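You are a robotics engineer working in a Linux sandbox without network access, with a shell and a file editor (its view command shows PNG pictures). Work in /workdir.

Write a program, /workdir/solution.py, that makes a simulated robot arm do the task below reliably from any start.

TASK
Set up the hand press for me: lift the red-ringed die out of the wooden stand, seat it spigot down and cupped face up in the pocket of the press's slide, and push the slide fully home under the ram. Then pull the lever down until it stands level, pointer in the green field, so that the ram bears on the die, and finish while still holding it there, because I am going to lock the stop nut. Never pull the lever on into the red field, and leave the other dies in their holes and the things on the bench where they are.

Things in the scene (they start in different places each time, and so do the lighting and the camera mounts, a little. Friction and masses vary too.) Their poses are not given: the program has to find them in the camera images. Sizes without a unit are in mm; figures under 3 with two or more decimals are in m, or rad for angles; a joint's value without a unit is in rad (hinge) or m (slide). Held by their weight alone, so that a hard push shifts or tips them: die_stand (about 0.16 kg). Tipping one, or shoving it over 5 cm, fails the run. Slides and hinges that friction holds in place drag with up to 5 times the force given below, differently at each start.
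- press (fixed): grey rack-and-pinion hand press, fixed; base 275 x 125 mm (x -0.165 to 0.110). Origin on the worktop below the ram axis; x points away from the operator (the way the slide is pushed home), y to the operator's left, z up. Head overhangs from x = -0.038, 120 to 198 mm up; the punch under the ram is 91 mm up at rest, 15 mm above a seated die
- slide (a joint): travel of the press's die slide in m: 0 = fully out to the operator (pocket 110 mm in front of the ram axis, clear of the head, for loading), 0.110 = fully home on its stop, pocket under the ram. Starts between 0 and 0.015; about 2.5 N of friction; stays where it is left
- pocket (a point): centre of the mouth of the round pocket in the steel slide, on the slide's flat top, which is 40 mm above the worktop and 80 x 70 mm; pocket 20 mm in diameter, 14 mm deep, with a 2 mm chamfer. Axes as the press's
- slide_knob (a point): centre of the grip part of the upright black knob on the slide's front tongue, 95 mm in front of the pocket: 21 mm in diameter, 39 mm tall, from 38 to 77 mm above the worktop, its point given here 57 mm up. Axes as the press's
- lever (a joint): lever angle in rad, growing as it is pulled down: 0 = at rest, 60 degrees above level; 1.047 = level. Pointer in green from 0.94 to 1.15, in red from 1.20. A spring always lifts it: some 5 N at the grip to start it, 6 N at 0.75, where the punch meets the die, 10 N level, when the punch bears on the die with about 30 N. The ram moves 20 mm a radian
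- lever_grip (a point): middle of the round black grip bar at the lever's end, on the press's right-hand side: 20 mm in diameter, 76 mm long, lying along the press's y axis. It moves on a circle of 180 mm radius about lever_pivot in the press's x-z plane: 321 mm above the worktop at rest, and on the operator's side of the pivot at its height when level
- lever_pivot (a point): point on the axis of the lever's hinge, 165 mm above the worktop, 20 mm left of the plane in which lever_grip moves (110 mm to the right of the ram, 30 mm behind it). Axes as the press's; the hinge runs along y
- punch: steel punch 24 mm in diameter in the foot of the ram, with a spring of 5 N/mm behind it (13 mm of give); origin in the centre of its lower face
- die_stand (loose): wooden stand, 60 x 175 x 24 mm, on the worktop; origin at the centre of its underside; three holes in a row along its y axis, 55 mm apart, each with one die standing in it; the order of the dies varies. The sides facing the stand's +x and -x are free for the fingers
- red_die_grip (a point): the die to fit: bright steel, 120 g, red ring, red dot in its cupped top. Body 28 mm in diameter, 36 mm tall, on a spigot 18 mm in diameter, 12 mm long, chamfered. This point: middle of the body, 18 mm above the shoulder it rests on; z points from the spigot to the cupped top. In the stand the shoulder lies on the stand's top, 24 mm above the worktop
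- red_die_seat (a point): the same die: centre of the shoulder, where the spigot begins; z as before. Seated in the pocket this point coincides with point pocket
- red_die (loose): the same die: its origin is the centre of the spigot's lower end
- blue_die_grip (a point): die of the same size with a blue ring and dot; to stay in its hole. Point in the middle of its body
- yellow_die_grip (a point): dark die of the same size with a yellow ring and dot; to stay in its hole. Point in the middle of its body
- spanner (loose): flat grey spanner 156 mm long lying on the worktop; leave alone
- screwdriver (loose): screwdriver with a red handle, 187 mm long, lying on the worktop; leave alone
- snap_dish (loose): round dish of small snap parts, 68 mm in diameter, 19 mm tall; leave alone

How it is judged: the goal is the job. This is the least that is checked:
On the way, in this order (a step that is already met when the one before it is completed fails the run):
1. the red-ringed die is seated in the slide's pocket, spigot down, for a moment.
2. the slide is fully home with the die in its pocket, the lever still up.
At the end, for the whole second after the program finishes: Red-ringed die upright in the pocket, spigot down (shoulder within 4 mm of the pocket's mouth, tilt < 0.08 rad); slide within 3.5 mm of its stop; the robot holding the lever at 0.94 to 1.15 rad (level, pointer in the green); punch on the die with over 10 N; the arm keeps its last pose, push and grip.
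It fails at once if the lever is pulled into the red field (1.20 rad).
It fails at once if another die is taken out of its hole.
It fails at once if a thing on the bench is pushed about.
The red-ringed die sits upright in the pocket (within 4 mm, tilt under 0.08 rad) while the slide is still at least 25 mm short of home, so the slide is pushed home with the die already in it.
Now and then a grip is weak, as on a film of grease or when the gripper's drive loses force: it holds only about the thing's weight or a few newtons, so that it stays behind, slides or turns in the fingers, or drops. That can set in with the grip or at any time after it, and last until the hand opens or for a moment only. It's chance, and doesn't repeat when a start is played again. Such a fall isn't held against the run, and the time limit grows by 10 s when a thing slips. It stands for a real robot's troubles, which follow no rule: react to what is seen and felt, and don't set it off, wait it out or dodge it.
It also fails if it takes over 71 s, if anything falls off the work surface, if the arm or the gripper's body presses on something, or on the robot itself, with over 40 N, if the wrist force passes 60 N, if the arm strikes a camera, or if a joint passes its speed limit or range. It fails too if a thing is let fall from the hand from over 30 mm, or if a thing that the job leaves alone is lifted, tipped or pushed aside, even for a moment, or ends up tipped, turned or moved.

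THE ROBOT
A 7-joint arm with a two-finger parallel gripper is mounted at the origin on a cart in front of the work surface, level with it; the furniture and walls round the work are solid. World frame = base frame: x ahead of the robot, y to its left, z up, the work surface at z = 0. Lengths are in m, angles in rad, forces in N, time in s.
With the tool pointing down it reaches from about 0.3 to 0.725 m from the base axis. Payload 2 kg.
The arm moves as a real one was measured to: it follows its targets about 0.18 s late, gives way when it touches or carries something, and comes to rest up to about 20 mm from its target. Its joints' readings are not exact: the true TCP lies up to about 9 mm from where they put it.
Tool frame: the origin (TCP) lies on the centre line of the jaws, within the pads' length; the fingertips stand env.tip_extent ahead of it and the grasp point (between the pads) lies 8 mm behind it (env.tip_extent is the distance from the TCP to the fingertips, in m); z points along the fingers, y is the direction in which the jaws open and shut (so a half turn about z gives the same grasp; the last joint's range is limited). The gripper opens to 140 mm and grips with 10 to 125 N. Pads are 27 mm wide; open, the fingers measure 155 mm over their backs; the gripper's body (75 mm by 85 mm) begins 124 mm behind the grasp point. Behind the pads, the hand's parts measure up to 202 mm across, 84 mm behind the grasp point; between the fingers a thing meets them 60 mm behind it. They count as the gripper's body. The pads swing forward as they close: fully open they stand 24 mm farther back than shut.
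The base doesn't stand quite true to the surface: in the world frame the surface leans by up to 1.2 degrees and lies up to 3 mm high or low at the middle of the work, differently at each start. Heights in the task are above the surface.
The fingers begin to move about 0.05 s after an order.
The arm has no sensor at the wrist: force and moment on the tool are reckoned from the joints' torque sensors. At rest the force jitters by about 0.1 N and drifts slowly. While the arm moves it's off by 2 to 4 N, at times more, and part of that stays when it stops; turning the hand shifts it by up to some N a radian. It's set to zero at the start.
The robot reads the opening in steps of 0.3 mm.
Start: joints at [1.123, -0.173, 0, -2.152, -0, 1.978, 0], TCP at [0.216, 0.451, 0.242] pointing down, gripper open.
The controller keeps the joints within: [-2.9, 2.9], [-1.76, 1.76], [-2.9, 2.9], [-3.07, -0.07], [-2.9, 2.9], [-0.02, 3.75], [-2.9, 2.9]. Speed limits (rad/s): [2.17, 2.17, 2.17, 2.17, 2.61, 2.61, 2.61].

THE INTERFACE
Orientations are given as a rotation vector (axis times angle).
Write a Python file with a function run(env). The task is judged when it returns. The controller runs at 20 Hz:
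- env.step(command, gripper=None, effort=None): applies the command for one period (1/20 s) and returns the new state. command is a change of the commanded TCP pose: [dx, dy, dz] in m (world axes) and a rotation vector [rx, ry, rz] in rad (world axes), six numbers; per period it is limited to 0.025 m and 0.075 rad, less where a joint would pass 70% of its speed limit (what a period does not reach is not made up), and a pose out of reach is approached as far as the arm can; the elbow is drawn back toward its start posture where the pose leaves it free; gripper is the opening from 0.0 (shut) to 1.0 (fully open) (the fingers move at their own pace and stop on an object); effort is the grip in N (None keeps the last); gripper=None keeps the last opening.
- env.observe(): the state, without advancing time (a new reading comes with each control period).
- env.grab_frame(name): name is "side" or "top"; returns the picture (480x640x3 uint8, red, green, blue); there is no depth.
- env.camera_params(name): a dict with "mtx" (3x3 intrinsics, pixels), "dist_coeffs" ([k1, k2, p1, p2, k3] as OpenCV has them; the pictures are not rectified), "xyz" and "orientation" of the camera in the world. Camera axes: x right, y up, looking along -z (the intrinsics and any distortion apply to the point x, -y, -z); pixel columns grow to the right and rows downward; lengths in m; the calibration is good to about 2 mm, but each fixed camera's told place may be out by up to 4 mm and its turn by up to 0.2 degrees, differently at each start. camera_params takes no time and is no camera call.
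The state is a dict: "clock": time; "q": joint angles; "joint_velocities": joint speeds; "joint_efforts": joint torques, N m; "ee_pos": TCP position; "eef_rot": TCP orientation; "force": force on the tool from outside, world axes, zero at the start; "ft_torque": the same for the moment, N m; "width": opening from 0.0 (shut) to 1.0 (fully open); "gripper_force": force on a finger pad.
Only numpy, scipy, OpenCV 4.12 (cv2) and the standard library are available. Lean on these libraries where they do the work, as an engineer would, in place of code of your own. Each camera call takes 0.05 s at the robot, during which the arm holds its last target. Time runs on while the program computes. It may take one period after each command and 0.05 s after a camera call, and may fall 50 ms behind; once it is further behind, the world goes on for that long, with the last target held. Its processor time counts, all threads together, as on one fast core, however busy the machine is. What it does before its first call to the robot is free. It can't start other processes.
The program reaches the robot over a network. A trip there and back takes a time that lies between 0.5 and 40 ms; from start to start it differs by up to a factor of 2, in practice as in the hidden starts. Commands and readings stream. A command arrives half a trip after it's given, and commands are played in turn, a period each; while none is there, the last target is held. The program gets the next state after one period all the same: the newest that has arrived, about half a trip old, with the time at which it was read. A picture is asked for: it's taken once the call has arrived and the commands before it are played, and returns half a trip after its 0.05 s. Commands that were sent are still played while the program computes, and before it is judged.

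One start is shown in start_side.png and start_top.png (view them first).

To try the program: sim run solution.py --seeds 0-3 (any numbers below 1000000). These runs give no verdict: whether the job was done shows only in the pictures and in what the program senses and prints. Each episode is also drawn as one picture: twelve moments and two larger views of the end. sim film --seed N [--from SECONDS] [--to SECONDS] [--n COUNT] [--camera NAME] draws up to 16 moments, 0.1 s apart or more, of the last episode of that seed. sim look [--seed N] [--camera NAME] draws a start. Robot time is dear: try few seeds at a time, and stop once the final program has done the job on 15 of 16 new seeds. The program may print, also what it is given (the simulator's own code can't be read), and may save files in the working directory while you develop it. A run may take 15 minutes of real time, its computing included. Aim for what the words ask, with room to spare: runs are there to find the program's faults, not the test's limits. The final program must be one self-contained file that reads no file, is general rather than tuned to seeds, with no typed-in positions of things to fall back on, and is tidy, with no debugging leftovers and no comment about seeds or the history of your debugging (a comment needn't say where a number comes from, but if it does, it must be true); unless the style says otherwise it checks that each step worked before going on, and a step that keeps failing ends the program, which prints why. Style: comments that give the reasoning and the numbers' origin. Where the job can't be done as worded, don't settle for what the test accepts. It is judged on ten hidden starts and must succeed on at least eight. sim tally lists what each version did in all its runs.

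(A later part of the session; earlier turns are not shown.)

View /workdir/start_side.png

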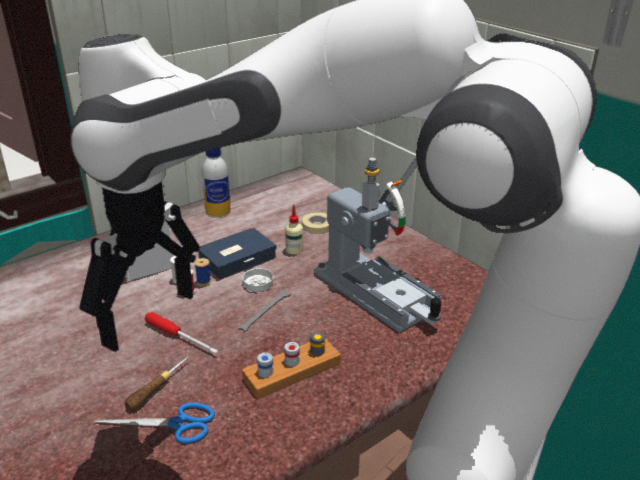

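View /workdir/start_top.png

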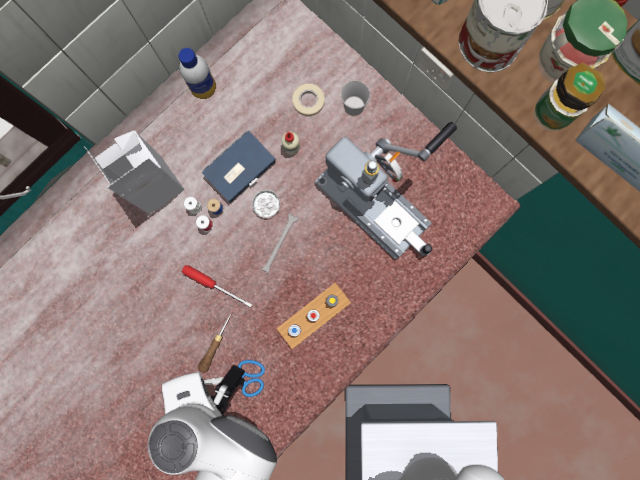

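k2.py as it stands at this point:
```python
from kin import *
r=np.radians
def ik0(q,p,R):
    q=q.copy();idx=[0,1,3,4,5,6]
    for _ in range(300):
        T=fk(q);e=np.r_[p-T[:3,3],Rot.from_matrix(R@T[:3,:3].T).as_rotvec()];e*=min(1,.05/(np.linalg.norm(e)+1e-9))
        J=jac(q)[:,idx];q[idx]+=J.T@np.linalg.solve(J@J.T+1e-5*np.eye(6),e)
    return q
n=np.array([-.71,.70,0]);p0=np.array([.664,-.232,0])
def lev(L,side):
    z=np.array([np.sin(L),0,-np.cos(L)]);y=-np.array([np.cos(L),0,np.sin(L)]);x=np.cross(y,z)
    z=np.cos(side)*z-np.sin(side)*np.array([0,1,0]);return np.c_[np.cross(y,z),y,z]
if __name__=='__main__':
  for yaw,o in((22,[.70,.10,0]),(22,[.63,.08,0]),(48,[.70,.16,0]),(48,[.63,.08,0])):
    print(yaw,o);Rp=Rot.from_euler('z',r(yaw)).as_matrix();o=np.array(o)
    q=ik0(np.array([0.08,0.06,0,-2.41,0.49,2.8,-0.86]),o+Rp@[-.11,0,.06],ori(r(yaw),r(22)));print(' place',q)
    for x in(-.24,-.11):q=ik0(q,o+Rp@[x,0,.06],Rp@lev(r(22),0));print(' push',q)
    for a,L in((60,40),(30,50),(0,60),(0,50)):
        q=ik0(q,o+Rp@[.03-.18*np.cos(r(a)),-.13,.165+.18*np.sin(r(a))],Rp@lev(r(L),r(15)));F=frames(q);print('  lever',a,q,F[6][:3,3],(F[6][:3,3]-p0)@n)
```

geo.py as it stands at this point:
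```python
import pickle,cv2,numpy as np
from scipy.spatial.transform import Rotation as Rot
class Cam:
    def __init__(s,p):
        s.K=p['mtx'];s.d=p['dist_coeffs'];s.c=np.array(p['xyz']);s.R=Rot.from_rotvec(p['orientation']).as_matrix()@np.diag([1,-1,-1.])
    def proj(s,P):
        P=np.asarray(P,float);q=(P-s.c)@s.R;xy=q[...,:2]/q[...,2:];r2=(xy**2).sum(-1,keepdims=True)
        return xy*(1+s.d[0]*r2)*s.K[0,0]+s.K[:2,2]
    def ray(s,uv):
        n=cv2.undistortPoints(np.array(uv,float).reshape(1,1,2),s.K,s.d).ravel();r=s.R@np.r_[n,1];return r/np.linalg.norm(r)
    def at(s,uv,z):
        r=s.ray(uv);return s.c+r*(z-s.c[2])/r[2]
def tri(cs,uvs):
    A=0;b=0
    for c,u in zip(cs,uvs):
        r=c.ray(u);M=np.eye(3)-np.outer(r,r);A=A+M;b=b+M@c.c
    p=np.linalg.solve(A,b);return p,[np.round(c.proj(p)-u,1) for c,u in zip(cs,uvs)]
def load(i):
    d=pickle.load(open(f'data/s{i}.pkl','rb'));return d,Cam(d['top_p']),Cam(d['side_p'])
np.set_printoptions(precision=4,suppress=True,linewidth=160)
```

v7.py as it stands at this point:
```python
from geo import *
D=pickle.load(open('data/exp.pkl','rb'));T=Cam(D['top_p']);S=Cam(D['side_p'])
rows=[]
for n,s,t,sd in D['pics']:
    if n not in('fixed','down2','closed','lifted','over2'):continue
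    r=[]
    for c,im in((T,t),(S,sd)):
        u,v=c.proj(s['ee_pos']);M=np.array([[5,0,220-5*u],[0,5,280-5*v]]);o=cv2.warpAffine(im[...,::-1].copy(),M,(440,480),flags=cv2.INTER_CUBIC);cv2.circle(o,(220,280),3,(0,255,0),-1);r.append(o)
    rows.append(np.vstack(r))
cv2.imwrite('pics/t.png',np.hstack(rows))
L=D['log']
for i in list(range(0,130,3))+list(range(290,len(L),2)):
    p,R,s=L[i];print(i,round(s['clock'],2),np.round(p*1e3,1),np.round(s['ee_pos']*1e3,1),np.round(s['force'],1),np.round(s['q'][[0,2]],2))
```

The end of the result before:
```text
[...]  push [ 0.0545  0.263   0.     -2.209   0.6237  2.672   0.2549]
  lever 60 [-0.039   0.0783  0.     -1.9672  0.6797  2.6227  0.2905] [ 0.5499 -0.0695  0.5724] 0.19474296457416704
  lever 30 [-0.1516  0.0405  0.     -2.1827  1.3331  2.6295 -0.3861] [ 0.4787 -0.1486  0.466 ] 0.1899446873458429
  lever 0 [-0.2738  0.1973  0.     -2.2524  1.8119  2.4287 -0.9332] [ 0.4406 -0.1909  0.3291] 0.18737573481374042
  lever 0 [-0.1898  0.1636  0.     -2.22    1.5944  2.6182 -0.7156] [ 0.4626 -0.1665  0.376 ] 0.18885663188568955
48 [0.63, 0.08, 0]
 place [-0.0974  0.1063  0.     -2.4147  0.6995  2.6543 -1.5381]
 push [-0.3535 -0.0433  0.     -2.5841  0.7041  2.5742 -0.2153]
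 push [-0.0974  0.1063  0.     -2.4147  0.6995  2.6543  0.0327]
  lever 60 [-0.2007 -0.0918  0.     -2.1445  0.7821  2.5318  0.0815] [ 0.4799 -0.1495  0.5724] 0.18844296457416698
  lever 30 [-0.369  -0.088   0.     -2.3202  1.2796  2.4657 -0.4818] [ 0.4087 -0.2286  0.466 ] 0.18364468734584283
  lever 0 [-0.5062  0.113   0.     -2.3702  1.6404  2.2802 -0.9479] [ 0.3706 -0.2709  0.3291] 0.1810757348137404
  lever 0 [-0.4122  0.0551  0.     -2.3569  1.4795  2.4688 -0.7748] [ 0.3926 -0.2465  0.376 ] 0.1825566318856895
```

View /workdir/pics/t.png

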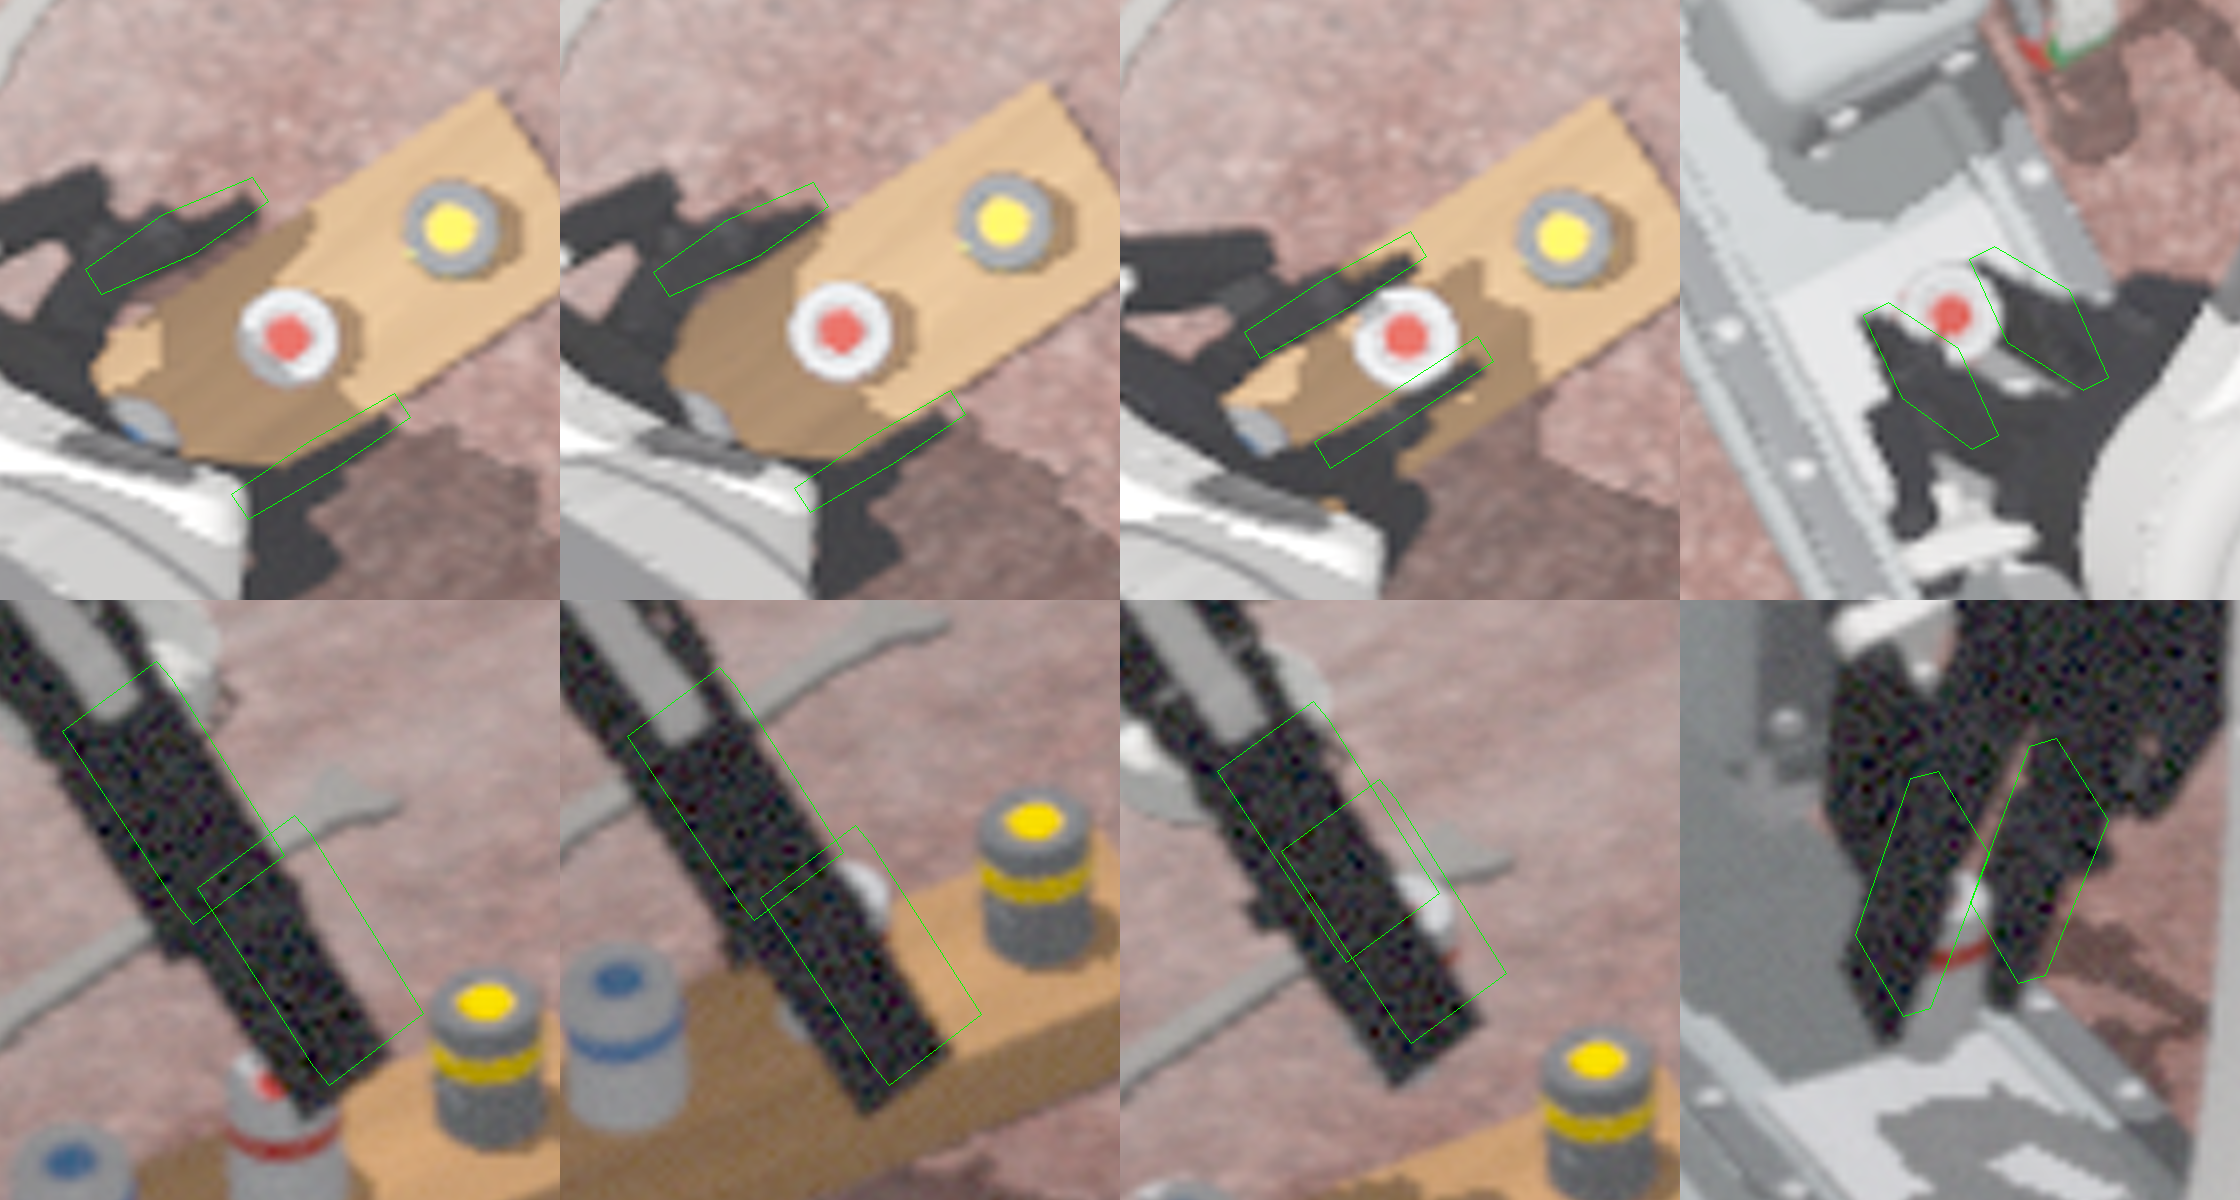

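```bash
cd /workdir; cat > k3.py <<'E'
from k2 import *
def lev2(L,dh):
    return lev(L,np.arctan(np.tan(dh)*np.sin(L)))
for yaw,o in((20,[.70,.10,0]),(20,[.63,.08,0]),(20,[.64,.16,0]),(48,[.70,.16,0]),(48,[.63,.08,0])):
    print(yaw,o);Rp=Rot.from_euler('z',r(yaw)).as_matrix();o=np.array(o)
    q=ik0(np.array([0.08,0.06,0,-2.41,0.49,2.8,0.7]),o+Rp@[-.11,0,.06],Rp@lev(r(22),0))
    g=o+Rp@[-.06,-.13,0];hd=np.arctan2(g[1],g[0])+r(35)
    for a,L in((60,40),(45,44),(30,48),(15,52),(0,55)):
        R=Rp@lev2(r(L),r(yaw)-hd)
        q=ik0(q,o+Rp@[.03-.18*np.cos(r(a)),-.13,.165+.18*np.sin(r(a))],R);F=frames(q);print('  lever',a,round(np.degrees(hd)),q,F[6][:3,3],round((F[6][:3,3]-p0)@n,3),np.linalg.svd(jac(q))[1][-1].round(3),F[6][:3,0])
E
python3 k3.py
```

```text
20 [0.7, 0.1, 0]
  lever 60 31 [-0.2201 -0.0494  0.     -2.0679  0.7531  2.419   0.4767] [ 0.4995 -0.158   0.5791] 0.169 0.191 [ 0.4171 -0.9034 -0.0989]
  lever 45 31 [-0.2644 -0.1261  0.     -2.2405  0.9558  2.4673  0.2328] [ 0.4496 -0.1799  0.5344] 0.189 0.199 [ 0.4296 -0.8974 -0.1002]
  lever 30 31 [-0.3091 -0.148   0.     -2.3673  1.1838  2.4823 -0.0441] [ 0.4088 -0.1982  0.4799] 0.205 0.191 [ 0.4422 -0.8914 -0.0996]
  lever 15 31 [-0.3543 -0.1079  0.     -2.4451  1.4163  2.4587 -0.3363] [ 0.3791 -0.2122  0.4182] 0.216 0.184 [ 0.4545 -0.8855 -0.097 ]
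  lever 0 31 [-0.3873 -0.0112  0.     -2.47    1.6042  2.4149 -0.5859] [ 0.3645 -0.2197  0.3573] 0.221 0.187 [ 0.4634 -0.8812 -0.0939]
20 [0.63, 0.08, 0]
  lever 60 29 [-0.2808 -0.249   0.     -2.2791  0.7635  2.4131  0.4174] [ 0.4259 -0.1701  0.5798] 0.212 0.208 [ 0.4028 -0.9118 -0.0794]
  lever 45 29 [-0.341  -0.3234  0.     -2.4369  0.9525  2.4403  0.1813] [ 0.3756 -0.1914  0.5352] 0.233 0.207 [ 0.4129 -0.9072 -0.0805]
  lever 30 29 [-0.4016 -0.3419  0.     -2.5576  1.1624  2.4423 -0.0867] [ 0.3344 -0.2092  0.4808] 0.25 0.183 [ 0.4231 -0.9025 -0.08  ]
  lever 15 29 [-0.4597 -0.2921  0.     -2.6338  1.3803  2.4141 -0.376 ] [ 0.3044 -0.2227  0.4191] 0.262 0.169 [ 0.4331 -0.898  -0.078 ]
  lever 0 29 [-0.4995 -0.178   0.     -2.6578  1.5653  2.3713 -0.6353] [ 0.2895 -0.2299  0.3582] 0.267 0.169 [ 0.4404 -0.8946 -0.0755]
20 [0.64, 0.16, 0]
  lever 60 37 [-0.1518 -0.2317  0.     -2.2677  0.7892  2.4215  0.4932] [ 0.4483 -0.1161  0.5766] 0.234 0.206 [ 0.4495 -0.8816 -0.144 ]
  lever 45 37 [-0.2014 -0.313   0.     -2.4336  0.9819  2.4529  0.2541] [ 0.3993 -0.1392  0.5317] 0.253 0.204 [ 0.4671 -0.8721 -0.1457]
  lever 30 37 [-0.2531 -0.3376  0.     -2.5604  1.1974  2.4567 -0.0199] [ 0.3595 -0.1586  0.477 ] 0.268 0.179 [ 0.4848 -0.8626 -0.1446]
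  lever 15 37 [-0.3063 -0.2917  0.     -2.6402  1.4209  2.4261 -0.318 ] [ 0.3308 -0.1735  0.4153] 0.278 0.166 [ 0.5021 -0.8533 -0.1406]
  lever 0 37 [-0.3458 -0.1778  0.     -2.665   1.6077  2.3773 -0.5844] [ 0.3169 -0.1816  0.3544] 0.282 0.167 [ 0.5147 -0.8466 -0.1359]
48 [0.7, 0.16, 0]
  lever 60 37 [-0.107   0.1498  0.     -1.8252  0.7149  2.3947  0.2376] [ 0.5805 -0.1049  0.5793] 0.148 0.171 [ 0.685  -0.7225  0.0937]
  lever 45 37 [-0.1627  0.0961  0.     -1.98    0.9161  2.446   0.0056] [ 0.5416 -0.1432  0.5346] 0.149 0.183 [ 0.6753 -0.7314  0.0949]
  lever 30 37 [-0.2139  0.0912  0.     -2.0889  1.1359  2.4636 -0.2466] [ 0.5095 -0.1743  0.4801] 0.15 0.189 [ 0.6656 -0.7403  0.0943]
  lever 15 37 [-0.2586  0.1347  0.     -2.154   1.355   2.4474 -0.4996] [ 0.4854 -0.1967  0.4185] 0.151 0.193 [ 0.6561 -0.7491  0.0919]
  lever 0 37 [-0.2858  0.218   0.     -2.1749  1.5303  2.4166 -0.7081] [ 0.473  -0.2076  0.3576] 0.153 0.197 [ 0.6492 -0.7554  0.0889]
48 [0.63, 0.08, 0]
  lever 60 31 [-0.2351 -0.0558  0.     -2.0804  0.7773  2.4262  0.0718] [ 0.4936 -0.1661  0.5762] 0.167 0.192 [ 0.6443 -0.7499  0.1504]
  lever 45 31 [-0.3072 -0.0882  0.     -2.2004  0.9765  2.446  -0.1619] [ 0.4537 -0.2027  0.5312] 0.17 0.198 [ 0.6281 -0.7631  0.1521]
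  lever 30 31 [-0.3743 -0.0741  0.     -2.2869  1.1846  2.4388 -0.4087] [ 0.4208 -0.2321  0.4766] 0.173 0.2 [ 0.6119 -0.7764  0.1509]
  lever 15 31 [-0.4316 -0.0128  0.     -2.3396  1.3865  2.4055 -0.6523] [ 0.3961 -0.253   0.4148] 0.176 0.202 [ 0.5961 -0.7894  0.1467]
  lever 0 31 [-0.4653  0.0858  0.     -2.356   1.5494  2.3659 -0.8561] [ 0.3833 -0.2627  0.3539] 0.178 0.206 [ 0.5846 -0.7988  0.1418]
```

```bash
cd /workdir; cat > solution.py <<'E'
"""Set up the hand press: seat the red die, push the slide home, hold the lever level."""
import itertools
from collections import deque

import cv2
import numpy as np
from scipy import ndimage, optimize
from scipy.spatial.transform import Rotation as Rot

DT = 0.05
X, Y, Z = np.eye(3)
JAW_SPAN = 0.140

POCKET_Z, SLIDE_TRAVEL = 0.040, 0.110
KNOB_AHEAD, KNOB_RADIUS = 0.095, 0.0105
PIVOT, LEVER_LENGTH, LEVEL = np.array([0.030, -0.130, 0.165]), 0.180, np.pi / 3
NUT_Z, NUT_RADIUS = 0.284, 0.013
SCREWS = np.array([[x, y, 0.044] for x in (-0.060, -0.105, -0.150) for y in (-0.050, 0.050)])
STAND_TOP, HOLE_PITCH, SPIGOT, DOT_ABOVE_SHOULDER = 0.024, 0.055, 0.012, 0.035

LEAN = np.radians(22)
GRIP_ABOVE_SHOULDER = 0.021
DIE_OPENING = 0.060


class Failure(Exception):
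    """A step that cannot be made to work; the text says why."""


def unit(v):
    return v / np.linalg.norm(v)


def frame(z, y):
    z = unit(z)
    y = unit(y - (y @ z) * z)
    return np.column_stack([np.cross(y, z), y, z])


def ring(radius, n=24):
    a = np.arange(n) * 2 * np.pi / n
    return radius * np.column_stack([np.cos(a), np.sin(a), np.zeros(n)])


class Camera:
    def __init__(self, env, name):
        params = env.camera_params(name)
        self.env, self.name = env, name
        self.K = np.array(params["mtx"], float)
        self.dist = np.array(params["dist_coeffs"], float)
        self.pos = np.array(params["xyz"], float)
        self.R = Rot.from_rotvec(params["orientation"]).as_matrix() @ np.diag([1.0, -1.0, -1.0])

    def look(self):
        return Picture(self.env.grab_frame(self.name))

    def project(self, points):
        local = (np.asarray(points, float) - self.pos) @ self.R
        uv, _ = cv2.projectPoints(local.reshape(-1, 1, 3), np.zeros(3), np.zeros(3), self.K, self.dist)
        return uv.reshape(local.shape[:-1] + (2,))

    def at_height(self, uv, z):
        xy = cv2.undistortPoints(np.array(uv, float).reshape(1, 1, 2), self.K, self.dist).ravel()
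        ray = self.R @ np.append(xy, 1.0)
        return self.pos + ray * (z - self.pos[2]) / ray[2]

    def sample(self, image, points):
        uv = self.project(points)
        return ndimage.map_coordinates(image, [uv[..., 1], uv[..., 0]], order=1, mode="nearest")

    def jacobian(self, point):
        return (self.project(point + 0.001 * np.eye(3)) - self.project(point)).T / 0.001


class Picture:
    def __init__(self, rgb):
        r, g, b = cv2.split(rgb.astype(np.float32))
        self.value = cv2.max(cv2.max(r, g), b)
        scale = 1 / (self.value + 10)
        self.red = (r - cv2.max(g, b) - np.maximum(g - b, 0)) * scale
        self.blue = (b - r) * scale
        self.yellow = (cv2.min(r, g) - b) * scale
        self.saturation = (self.value - cv2.min(cv2.min(r, g), b)) * scale


def dots(strength, level):
    n, labels, stats, _ = cv2.connectedComponentsWithStats((strength > level).astype(np.uint8))
    found = []
    for i in np.flatnonzero((stats[:, 4] >= 8) & (stats[:, 2:4].max(1) <= 12)):
        x, y, w, h, _ = stats[i]
        rows, cols = np.nonzero(labels[y:y + h, x:x + w] == i)
        weight = strength[y + rows, x + cols] - 0.8 * level
        found.append(np.array([x + np.average(cols, weights=weight), y + np.average(rows, weights=weight)]))
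    return found


def dot_near(camera, strength, level, point, reach):
    """Pixel of the dot nearest to where point should appear, within reach pixels; else None."""
    expected = camera.project(point)
    corner = np.maximum(expected.astype(int) - reach - 10, 0)
    size = 2 * (reach + 10)
    found = [corner + uv for uv in dots(strength[corner[1]:corner[1] + size, corner[0]:corner[0] + size], level)]
    found = [uv for uv in found if np.linalg.norm(uv - expected) < reach]
    return min(found, key=lambda uv: np.linalg.norm(uv - expected), default=None)


class Press:
    def __init__(self, top, picture):
        nut_uv, yaw = self._find_roughly(top, picture)
        centre, yaw = self._fit_screws(top, picture, top.at_height(nut_uv, NUT_Z) * [1, 1, 0], yaw)
        level = Rot.from_euler("z", yaw).as_matrix()
        middle = SCREWS.mean(0)
        ram_low = centre - level @ (middle * [1, 1, 0])
        self.up = unit(top.at_height(nut_uv, NUT_Z) - ram_low)
        self.R = frame(self.up, level[:, 1])
        self.origin = centre - self.R @ middle
        self.slide = self._fit_pocket(top, picture)

    def point(self, local):
        return self.origin + np.asarray(local) @ self.R.T

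    def pocket(self):
        return self.point([self.slide - SLIDE_TRAVEL, 0, POCKET_Z])

    def grip(self, angle):
        rise = LEVEL - angle
        return self.point(PIVOT + LEVER_LENGTH * np.array([-np.cos(rise), 0, np.sin(rise)]))

    def bench_z(self, point):
        return self.origin[2] - (point - self.origin)[:2] @ self.up[:2] / self.up[2]

    @staticmethod
    def _find_roughly(top, picture):
        radius = top.K[0, 0] * NUT_RADIUS / (top.pos[2] - NUT_Z)
        r = np.hypot(*np.mgrid[-12:13, -12:13])
        on, off = np.abs(r - radius) < 1.0, (np.abs(r - radius) > 2.0) & (r < radius + 4.5)
        yellow = np.clip((picture.yellow - 0.1) / 0.2, 0, 1)
        match = cv2.filter2D(yellow, -1, on / on.sum() - 2 * off / off.sum())
        grip = np.array([[-0.06, y, 0.321] for y in np.linspace(-0.10, -0.16, 5)])
        body = np.array([[x, y, 0.04] for x in np.linspace(-0.15, -0.06, 4) for y in (-0.045, 0, 0.045)])
        bench = np.array([[x, y, 0.0] for x in (-0.15, -0.12) for y in (-0.09, 0.08)])
        yaws = np.radians(np.arange(0, 360, 2.0))
        turns = Rot.from_euler("z", yaws).as_matrix().transpose(0, 2, 1)
        candidates = []
        for _ in range(3):
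            _, peak, _, uv = cv2.minMaxLoc(match)
            cv2.circle(match, uv, 10, -1.0, -1)
            foot = top.at_height(uv, NUT_Z) * [1, 1, 0]
            score = ((top.sample(picture.value, foot + grip @ turns) < 100).mean(1)
                     + (top.sample(picture.saturation, foot + body @ turns) < 0.15).mean(1)
                     + (top.sample(picture.saturation, foot + bench @ turns) > 0.15).mean(1))
            score = ndimage.uniform_filter1d(score, 3, mode="wrap") + 2 * peak
            candidates.append((score.max(), uv, yaws[score.argmax()]))
        score, uv, yaw = max(candidates)
        if score < 3.2:
            raise Failure("the press is not to be seen in the top picture")
        shifts = np.array(list(itertools.product(np.arange(-1, 1.01, 0.1), repeat=2)))
        uvs = uv + shifts[:, None] + ring(radius)[:, :2]
        fit = ndimage.map_coordinates(picture.yellow, [uvs[..., 1], uvs[..., 0]], order=1).mean(1)
        return uv + shifts[fit.argmax()], yaw

    @staticmethod
    def _fit_screws(top, picture, foot, yaw):
        log = np.log(picture.value + 10)
        spots = cv2.GaussianBlur(log, (0, 0), 0.7) - cv2.GaussianBlur(log, (0, 0), 1.6)
        middle = SCREWS.mean(0)
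        centre = foot + Rot.from_euler("z", yaw).apply(middle)
        for reach, swing, n in ((0.012, 0.09, 15), (0.002, 0.015, 9), (0.0005, 0.004, 5)):
            steps = np.linspace(-1, 1, n)
            shifts = reach * np.array(list(itertools.product(steps, steps, [0])))
            turns = Rot.from_euler("z", yaw + swing * steps).as_matrix().transpose(0, 2, 1)
            response = top.sample(spots, centre + shifts[:, None, None] + (SCREWS - middle) @ turns)
            score = np.sqrt(np.maximum(response, 0)).mean(-1)
            i, j = np.unravel_index(score.argmax(), score.shape)
            centre, yaw = centre + shifts[i], yaw + swing * steps[j]
        print("screws", score.max())
        if score.max() < 0.3:
            raise Failure("the screws of the press's rails are not to be seen")
        return centre, yaw

    def _fit_pocket(self, top, picture):
        log = np.log(picture.value + 10)
        travels = np.arange(-0.004, 0.060, 0.00025)
        mouths = self.point(np.outer(travels - SLIDE_TRAVEL, X) + POCKET_Z * Z)[:, None]
        contrast = top.sample(log, mouths + ring(0.0145)) - top.sample(log, mouths + ring(0.0105))
        score = np.sqrt(np.maximum(contrast, 0)).mean(1)
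        print("pocket", score.max())
        if score.max() < 0.2:
            raise Failure("the slide's pocket is not to be seen")
        return travels[score.argmax()]


def find_dies(top, picture):
    height = STAND_TOP + DOT_ABOVE_SHOULDER
    colours = [dots(picture.red, 0.45), dots(picture.blue, 0.3), dots(picture.yellow, 0.5)]
    places = [[top.at_height(uv, height) for uv in found] for found in colours]
    for three in itertools.product(*map(enumerate, places)):
        points = np.array([p for _, p in three])
        spread = points - points.mean(0)
        if np.abs(spread).max() > 1.2 * HOLE_PITCH:
            continue
        row = np.linalg.svd(spread)[2][0]
        ideal = np.outer([-HOLE_PITCH, 0, HOLE_PITCH], row)
        if np.abs(spread[np.argsort(spread @ row)] - ideal).max() < 0.003:
            return [found[i] for found, (i, _) in zip(colours, three)], row
    raise Failure("the row of three dies is not to be seen in the top picture")


def finger_shift(camera, picture, tcp, R, gap, tip):
    """How far, in pixels, the black fingertips appear from where they should; and the match's quality."""
    zoom, half, reach = 4, 32, 10
    corner = camera.project(tcp).astype(int) - half
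    size = 2 * half * zoom
    shape, near = np.zeros((2, size, size), np.uint8)
    for side in (-1, 1):
        inner = gap / 2 + 0.001
        box = [[x, side * y, z] for x in (-0.0135, 0.0135)
               for y, z in ((inner, tip), (inner + 0.006, tip), (inner, tip - 0.065), (inner + 0.011, tip - 0.065))]
        outline = (camera.project(tcp + np.array(box) @ R.T) - corner + 0.5) * zoom - 0.5
        cv2.fillConvexPoly(shape, cv2.convexHull(np.round(outline).astype(np.int32)), 1)
        end = (camera.project(tcp + R @ [0, side * inner, tip]) - corner + 0.5) * zoom
        cv2.circle(near, tuple(int(c) for c in end), 10 * zoom, 1, -1)
    kernel = cv2.getStructuringElement(cv2.MORPH_ELLIPSE, (4 * zoom + 1,) * 2)
    inside = (shape - cv2.erode(shape, kernel)) * near
    outside = (cv2.dilate(shape, kernel) - shape) * near
    template = (inside / inside.sum() - outside / outside.sum()).astype(np.float32)
    span = 2 * (half + reach)
    patch = cv2.getRectSubPix(picture.value, (span, span), tuple(corner + half - 0.5))
    patch = cv2.resize(patch, None, fx=zoom, fy=zoom, interpolation=cv2.INTER_LINEAR)
    black = np.percentile(patch, 3)
    dark = np.clip((black + 45 - patch) / 30, 0, 1).astype(np.float32)
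    _, quality, _, best = cv2.minMaxLoc(cv2.matchTemplate(dark, template, cv2.TM_CCORR))
    return np.array(best) / zoom - reach, quality


class Arm:
    LAG = 4

    def __init__(self, env):
        self.env = env
        self._read(env.observe())
        self.goal, self.goal_R = self.p, self.R
        self.sent, self.sent_R = self.p, self.R
        self.bias, self.turn_bias = np.zeros(3), np.zeros(3)
        self.past = deque([(self.p, self.R)] * self.LAG, maxlen=self.LAG)
        self.opening, self.effort = None, None

    def _read(self, state):
        self.p = np.array(state["ee_pos"])
        self.R = Rot.from_rotvec(state["eef_rot"]).as_matrix()
        self.force = np.array(state["force"])
        self.gap = state["width"] * JAW_SPAN
        self.clock = state["clock"]

    def tick(self, p=None, R=None, track=np.eye(3)):
        p = self.goal if p is None else p
        R = self.goal_R if R is None else R
        due, due_R = self.past[0]
        if np.linalg.norm(self.past[1][0] - due) < 0.08 * DT and track.any():
            error = due - self.p
            error = error + np.clip(error, -0.001, 0.001)
            self.bias = np.clip(self.bias + 0.12 * track @ error, -0.035, 0.035)
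            self.turn_bias = np.clip(self.turn_bias + 0.1 * turn(self.R, due_R), -0.1, 0.1)
        self.goal, self.goal_R = p, R
        self.past.append((p, R))
        step = limited(p + self.bias - self.sent, 0.024)
        spin = limited(turn(self.sent_R, Rot.from_rotvec(self.turn_bias).as_matrix() @ R), 0.074)
        self.sent, self.sent_R = self.sent + step, Rot.from_rotvec(spin).as_matrix() @ self.sent_R
        self._read(self.env.step(np.r_[step, spin], self.opening, self.effort))

    def path(self, p, R=None, speed=0.25):
        start, start_R = self.goal, self.goal_R
        spin = np.zeros(3) if R is None else turn(start_R, R)
        n = int(max(np.linalg.norm(p - start) / speed, np.linalg.norm(spin) / 1.1, 0.2) * np.pi / 2 / DT)
        for u in 0.5 - 0.5 * np.cos(np.pi * np.arange(1, n + 1) / n):
            yield start + u * (p - start), Rot.from_rotvec(u * spin).as_matrix() @ start_R

    def move(self, p, R=None, speed=0.25):
        for pose in self.path(p, R, speed):
            self.tick(*pose)

    def settle(self, tolerance=0.001, timeout=1.5):
        good = 0
        for _ in range(int(timeout / DT)):
            self.tick()
            good = good + 1 if np.linalg.norm(self.goal - self.p) < tolerance else 0
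            if good >= 3:
                return

    def wait(self, seconds):
        for _ in range(round(seconds / DT)):
            self.tick(track=np.zeros((3, 3)))

    def accept_pose(self):
        """Take the present place as the goal, without changing the command."""
        self.bias = self.bias + self.goal - self.p
        self.goal = self.p
        self.past.extend([(self.goal, self.goal_R)] * self.LAG)

    def jaws(self, gap, effort=None):
        self.opening, self.effort = gap / JAW_SPAN, effort
        gaps = []
        while len(gaps) < 5 or (abs(gaps[-1] - gaps[-3]) > 0.0004 and len(gaps) < 40):
            self.wait(DT)
            gaps.append(self.gap)

    def advance(self, direction, distance, speed, limit):
        """Go along direction until the force against it has risen by limit; tell whether it has."""
        across = np.eye(3) - np.outer(direction, direction)
        base = self.force
        for _ in range(int(distance / speed / DT)):
            self.tick(self.goal + direction * speed * DT, track=across)
            if (base - self.force) @ direction > limit:
                return True
        return False


def turn(start, end):
    return Rot.from_matrix(end @ start.T).as_rotvec()


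def limited(v, most):
    return v * min(1.0, most / (np.linalg.norm(v) + 1e-12))


class Job:
    def __init__(self, env):
        self.env = env
        self.arm = Arm(env)
        self.top, self.side = Camera(env, "top"), Camera(env, "side")
        picture = self.top.look()
        self.press = Press(self.top, picture)
        pixels, self.row = find_dies(self.top, picture)
        self.dots = []
        for uv in pixels:
            z = self.press.bench_z(self.top.at_height(uv, 0.06)) + STAND_TOP + DOT_ABOVE_SHOULDER
            self.dots.append(self.top.at_height(uv, z))
        picture = self.side.look()
        shifts = []
        for dot, strength, level in zip(self.dots[1:], (picture.blue, picture.yellow), (0.3, 0.5)):
            uv = dot_near(self.side, strength, level, dot, 9)
            if uv is not None:
                shifts.append(uv - self.side.project(dot))
        print("side shifts", shifts, "up", self.press.up, "slide", self.press.slide)
        self.side_shift = np.mean(shifts, 0) if shifts else None
        self.offset = np.zeros(3)

    def say(self, text):
        print(f"{self.arm.clock:5.1f} s  {text}")

    def sight_fingers(self):
        arm = self.arm
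        tcp = arm.p - self.offset
        tip = self.env.tip_extent - 0.024 * (arm.gap / JAW_SPAN) ** 2.5
        rows, seen = [np.eye(3) * 30], [np.zeros(3)]
        for camera, known in ((self.top, np.zeros(2)), (self.side, self.side_shift)):
            shift, quality = finger_shift(camera, camera.look(), tcp, arm.R, arm.gap, tip)
            print(camera.name, shift, quality)
            if known is not None and quality > 0.5:
                rows.append(camera.jacobian(tcp))
                seen.append(shift - known)
        self.offset = self.offset - np.linalg.lstsq(np.vstack(rows), np.concatenate(seen), rcond=None)[0]
        print("offset", self.offset)

    def pick_die(self):
        arm, up = self.arm, self.press.up
        dot = self.dots[0]
        ahead = self.row * np.sign(self.row @ np.cross(dot, Z))
        R = frame(np.sin(LEAN) * ahead - np.cos(LEAN) * up, np.cross(ahead, up))
        grip = dot + (GRIP_ABOVE_SHOULDER - DOT_ABOVE_SHOULDER) * up
        arm.opening = DIE_OPENING / JAW_SPAN
        arm.move(grip + 0.05 * up + self.offset, R)
        arm.settle(0.002)
        self.sight_fingers()
        arm.move(grip + 0.04 * up + self.offset)
        arm.move(grip + self.offset, speed=0.06)
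        arm.settle()
        self.sight_fingers()
        arm.jaws(0, 60)
        self.say(f"gripped {arm.gap:.4f}")
        arm.accept_pose()
        self.die_axis = arm.R.T @ up * [1, 0, 1]
        self.dot_in_hand = arm.R.T @ (dot + self.offset - arm.p) * [1, 0, 1]
        arm.move(arm.goal + 0.02 * up, speed=0.04)
        arm.move(arm.goal + 0.05 * up)

    def seat_die(self):
        arm, press = self.arm, self.press
        up = press.up
        R = frame(up, -press.R[:, 1]) @ frame(self.die_axis, Y).T
        seated = press.pocket() + DOT_ABOVE_SHOULDER * up

        def tcp(height):
            return seated + height * up - R @ self.dot_in_hand + self.offset

        arm.move(tcp(0.06), R)
        for height in (0.036, 0.024):
            arm.move(tcp(height), speed=0.06)
            arm.settle()
            expected = arm.p + arm.R @ self.dot_in_hand - self.offset
            uv = dot_near(self.top, self.top.look().red, 0.45, expected, 10)
            if uv is None:
                raise Failure("no dot")
            self.offset = self.offset + expected - self.top.at_height(uv, expected[2])
            print("offset", self.offset)
        self.side.look()
        arm.move(tcp(0.020))
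        touched = arm.advance(-up, 0.06, 0.025, 8)
        arm.wait(0.1)
        height = (arm.p - tcp(0)) @ up
        uv = dot_near(self.top, self.top.look().red, 0.45, seated, 10)
        self.say(f"touch {touched} {height:.4f} {self.top.at_height(uv, seated[2]) - seated} {arm.goal - arm.p}")
        self.offset = self.offset + height * up
        arm.move(arm.p - 0.003 * up)
        arm.jaws(0.05)
        arm.accept_pose()
        arm.move(arm.goal + 0.06 * up - 0.03 * press.R[:, 0])
        uv = dot_near(self.top, self.top.look().red, 0.45, seated, 10)
        self.say(f"released {self.top.at_height(uv, seated[2]) - seated}")

    def push_slide(self):
        arm, press = self.arm, self.press
        ahead, up = press.R[:, 0], press.up
        R = frame(np.sin(LEAN) * ahead - np.cos(LEAN) * up, -ahead)
        behind = press.slide - SLIDE_TRAVEL - KNOB_AHEAD - 0.035
        arm.opening = 0.0
        arm.move(press.point([behind, 0, 0.115]) + self.offset, R)
        arm.move(press.point([behind, 0, 0.066]) + self.offset, speed=0.12)
        arm.settle(0.002, 0.5)
        self.top.look(), self.side.look()
        arm.advance(ahead, 0.10, 0.07, 25)
        touched = arm.advance(ahead, 0.08, 0.03, 15)
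        self.say(f"pushed {touched} {(arm.p - self.offset - press.origin) @ press.R}")
        self.top.look(), self.side.look()
        arm.move(arm.goal - 0.07 * ahead + 0.02 * up)
        arm.move(arm.goal + 0.08 * up)
        self.top.look(), self.side.look()

    def lever_hand(self, angle):
        press = self.press
        ahead, left, up = press.R.T
        lean = np.radians(40 + 15 * angle / LEVEL)
        jaw = np.cos(lean) * ahead + np.sin(lean) * up
        rest = press.grip(0)
        heading = Rot.from_euler("z", 30, degrees=True).apply(rest * [1, 1, 0])
        return frame(np.cross(np.cross(Z, heading), jaw), -jaw)

    def lever_angle(self):
        arm = self.arm
        return optimize.brentq(lambda a: (self.press.grip(a) + self.offset - arm.p) @ arm.R[:, 1], -0.4, 1.5)

    def pull_lever(self):
        arm, press = self.arm, self.press

        def pose(angle):
            R = self.lever_hand(angle)
            return press.grip(angle) + 0.015 * R[:, 2] + self.offset, R

        p, R = pose(0)
        arm.opening = 0.065 / JAW_SPAN
        arm.move(p - 0.065 * R[:, 2], R)
        arm.move(p, speed=0.1)
        arm.settle(0.002, 0.8)
        self.top.look(), self.side.look()
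        arm.jaws(0, 30)
        self.say(f"lever gripped {arm.gap:.4f} {self.lever_angle():.3f}")
        self.top.look(), self.side.look()
        n = 90
        for u in 0.5 - 0.5 * np.cos(np.pi * np.arange(1, n + 1) / n):
            down = unit(press.grip(u * LEVEL + 0.01) - press.grip(u * LEVEL))
            arm.tick(*pose(u * LEVEL), track=np.outer(down, down))
        for _ in range(20):
            arm.tick(track=np.outer(down, down))
        self.say(f"lever {self.lever_angle():.3f} {arm.bias} {arm.force}")
        self.top.look(), self.side.look()


def run(env):
    try:
        job = Job(env)
        job.pick_die()
        job.seat_die()
        job.push_slide()
        job.pull_lever()
    except Failure as why:
        print("Stopped:", why)
E
cat > wrap.py <<'E'


_run = run
class _Env:
    def __init__(s, env): s.e=env; s.tip_extent=env.tip_extent; s.log=[]; s.pics=[]; s.last=env.observe()
    def observe(s): return s.e.observe()
    def camera_params(s,n): return s.e.camera_params(n)
    def step(s,c,gripper=None,effort=None):
        s.last=s.e.step(c,gripper,effort); s.log.append((np.array(c),gripper,s.last,_J[0].goal,_J[0].bias)); return s.last
    def grab_frame(s,n):
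        im=s.e.grab_frame(n); s.pics.append((n,s.last,im)); return im
_J=[]
_ai=Arm.__init__
def _init(self,env): _J.clear(); _J.append(self); _ai(self,env)
Arm.__init__=_init
def run(env):
    import pickle
    np.set_printoptions(precision=4,suppress=True)
    e=_Env(env); k=int(abs(env.camera_params('top')['xyz'][0])*1e7)%100000
    print('key',k)
    try: _run(e)
    finally:
        e.grab_frame('top');e.grab_frame('side')
        pickle.dump(dict(log=e.log,pics=e.pics,top_p=env.camera_params('top'),side_p=env.camera_params('side')),open(f'/workdir/data/r{k}.pkl','wb'))
E
cat > go.sh <<'E'
cat solution.py wrap.py > dev.py; sim run dev.py --seeds $1
E
cat > off.py <<'E'
from geo import *
import solution as S,time
class E:
    tip_extent=.011
    def __init__(s,d):s.d=d
    def camera_params(s,n):return s.d[n+'_p']
    def grab_frame(s,n):return s.d[n][0]
    def observe(s):return s.d['s']
for i in range(6):
    t=time.time();j=S.Job(E(load(i)[0]));print(j.dots[0],time.time()-t)
D=pickle.load(open('data/exp.pkl','rb'));e=E(load(0)[0]);j=S.Job(e)
for n,s,t,sd in D['pics']:
    print(n);e.d['top']=[t];e.d['side']=[sd];j.arm._read(s);j.offset=np.zeros(3);j.sight_fingers()
E
python3 off.py
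```

```text
screws 0.42488387
pocket 0.33466783
side shifts [array([-1.1791,  3.8818]), array([-1.2447,  3.5244])] up [ 0.0024 -0.0102  0.9999] slide 0.012250000000000014
[0.4374 0.3024 0.0619] 0.25879764556884766
screws 0.41177475
pocket 0.3631563
side shifts [array([ 4.6342, -0.4346]), array([ 4.6912, -0.8951])] up [0.015  0.0013 0.9999] slide 0.005000000000000008
[0.4345 0.2771 0.0612] 0.19645118713378906
screws 0.43470407
pocket 0.3860164
side shifts [array([-2.5948,  1.3568]), array([-2.484 ,  1.2234])] up [-0.0036 -0.0165  0.9999] slide 0.00825000000000001
[0.4267 0.2731 0.0621] 0.16959691047668457
screws 0.4372777
pocket 0.35668898
side shifts [array([-1.1301,  1.0578]), array([-1.0825,  0.9281])] up [-0.0179 -0.0034  0.9998] slide 0.0012500000000000046
[0.37   0.3323 0.0566] 0.15303897857666016
screws 0.43786076
pocket 0.40065908
side shifts [array([ 1.2689, -0.9865]), array([ 1.0729, -1.1877])] up [0.0104 0.003  0.9999] slide 0.00800000000000001
[0.3994 0.3178 0.0604] 0.15053677558898926
screws 0.4762157
pocket 0.41246986
side shifts [array([-0.161 ,  1.2215]), array([-0.0684,  0.9247])] up [ 0.0018 -0.0194  0.9998] slide 0.0010000000000000044
[0.3827 0.3386 0.0643] 0.16119027137756348
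screws 0.42488387
pocket 0.33466783
side shifts [array([-1.1791,  3.8818]), array([-1.2447,  3.5244])] up [ 0.0024 -0.0102  0.9999] slide 0.012250000000000014
above
top [-0.75  1.75] 0.7502213716506958
side [-1.75  5.5 ] 0.6478733420372009
offset [ 0.0037 -0.0011  0.0013]
fixed
top [-1.    2.25] 0.7199549078941345
side [-2.    5.75] 0.6838482022285461
offset [ 0.0048 -0.0015  0.0011]
down
top [-1.  2.] 0.769691526889801
side [-2.25  6.  ] 0.6489970088005066
offset [ 0.0044 -0.0019  0.002 ]
down2
top [-1.  2.] 0.785179615020752
side [-2.25  5.75] 0.5876609683036804
offset [ 0.0044 -0.0019  0.0014]
closed
top [-1.25  2.  ] 0.6771107912063599
side [-1.75  6.25] 0.6423492431640625
offset [ 0.0043 -0.0016  0.0027]
lifted
top [-1.5  2. ] 0.7090700268745422
side [-2.25  6.  ] 0.645557701587677
offset [ 0.0041 -0.0023  0.0022]
over
top [0.25 2.75] 0.5405112504959106
side [-3.   4.5] 0.5818579792976379
offset [ 0.0065 -0.0021 -0.0026]
over2
top [0.25 2.25] 0.5249556303024292
side [-3.25  3.25] 0.5981605648994446
offset [ 0.0059 -0.0026 -0.0053]
end
top [0.25 2.5 ] 0.5455090999603271
side [-3.25  4.75] 0.5951603651046753
offset [ 0.0059 -0.0023 -0.0016]
```

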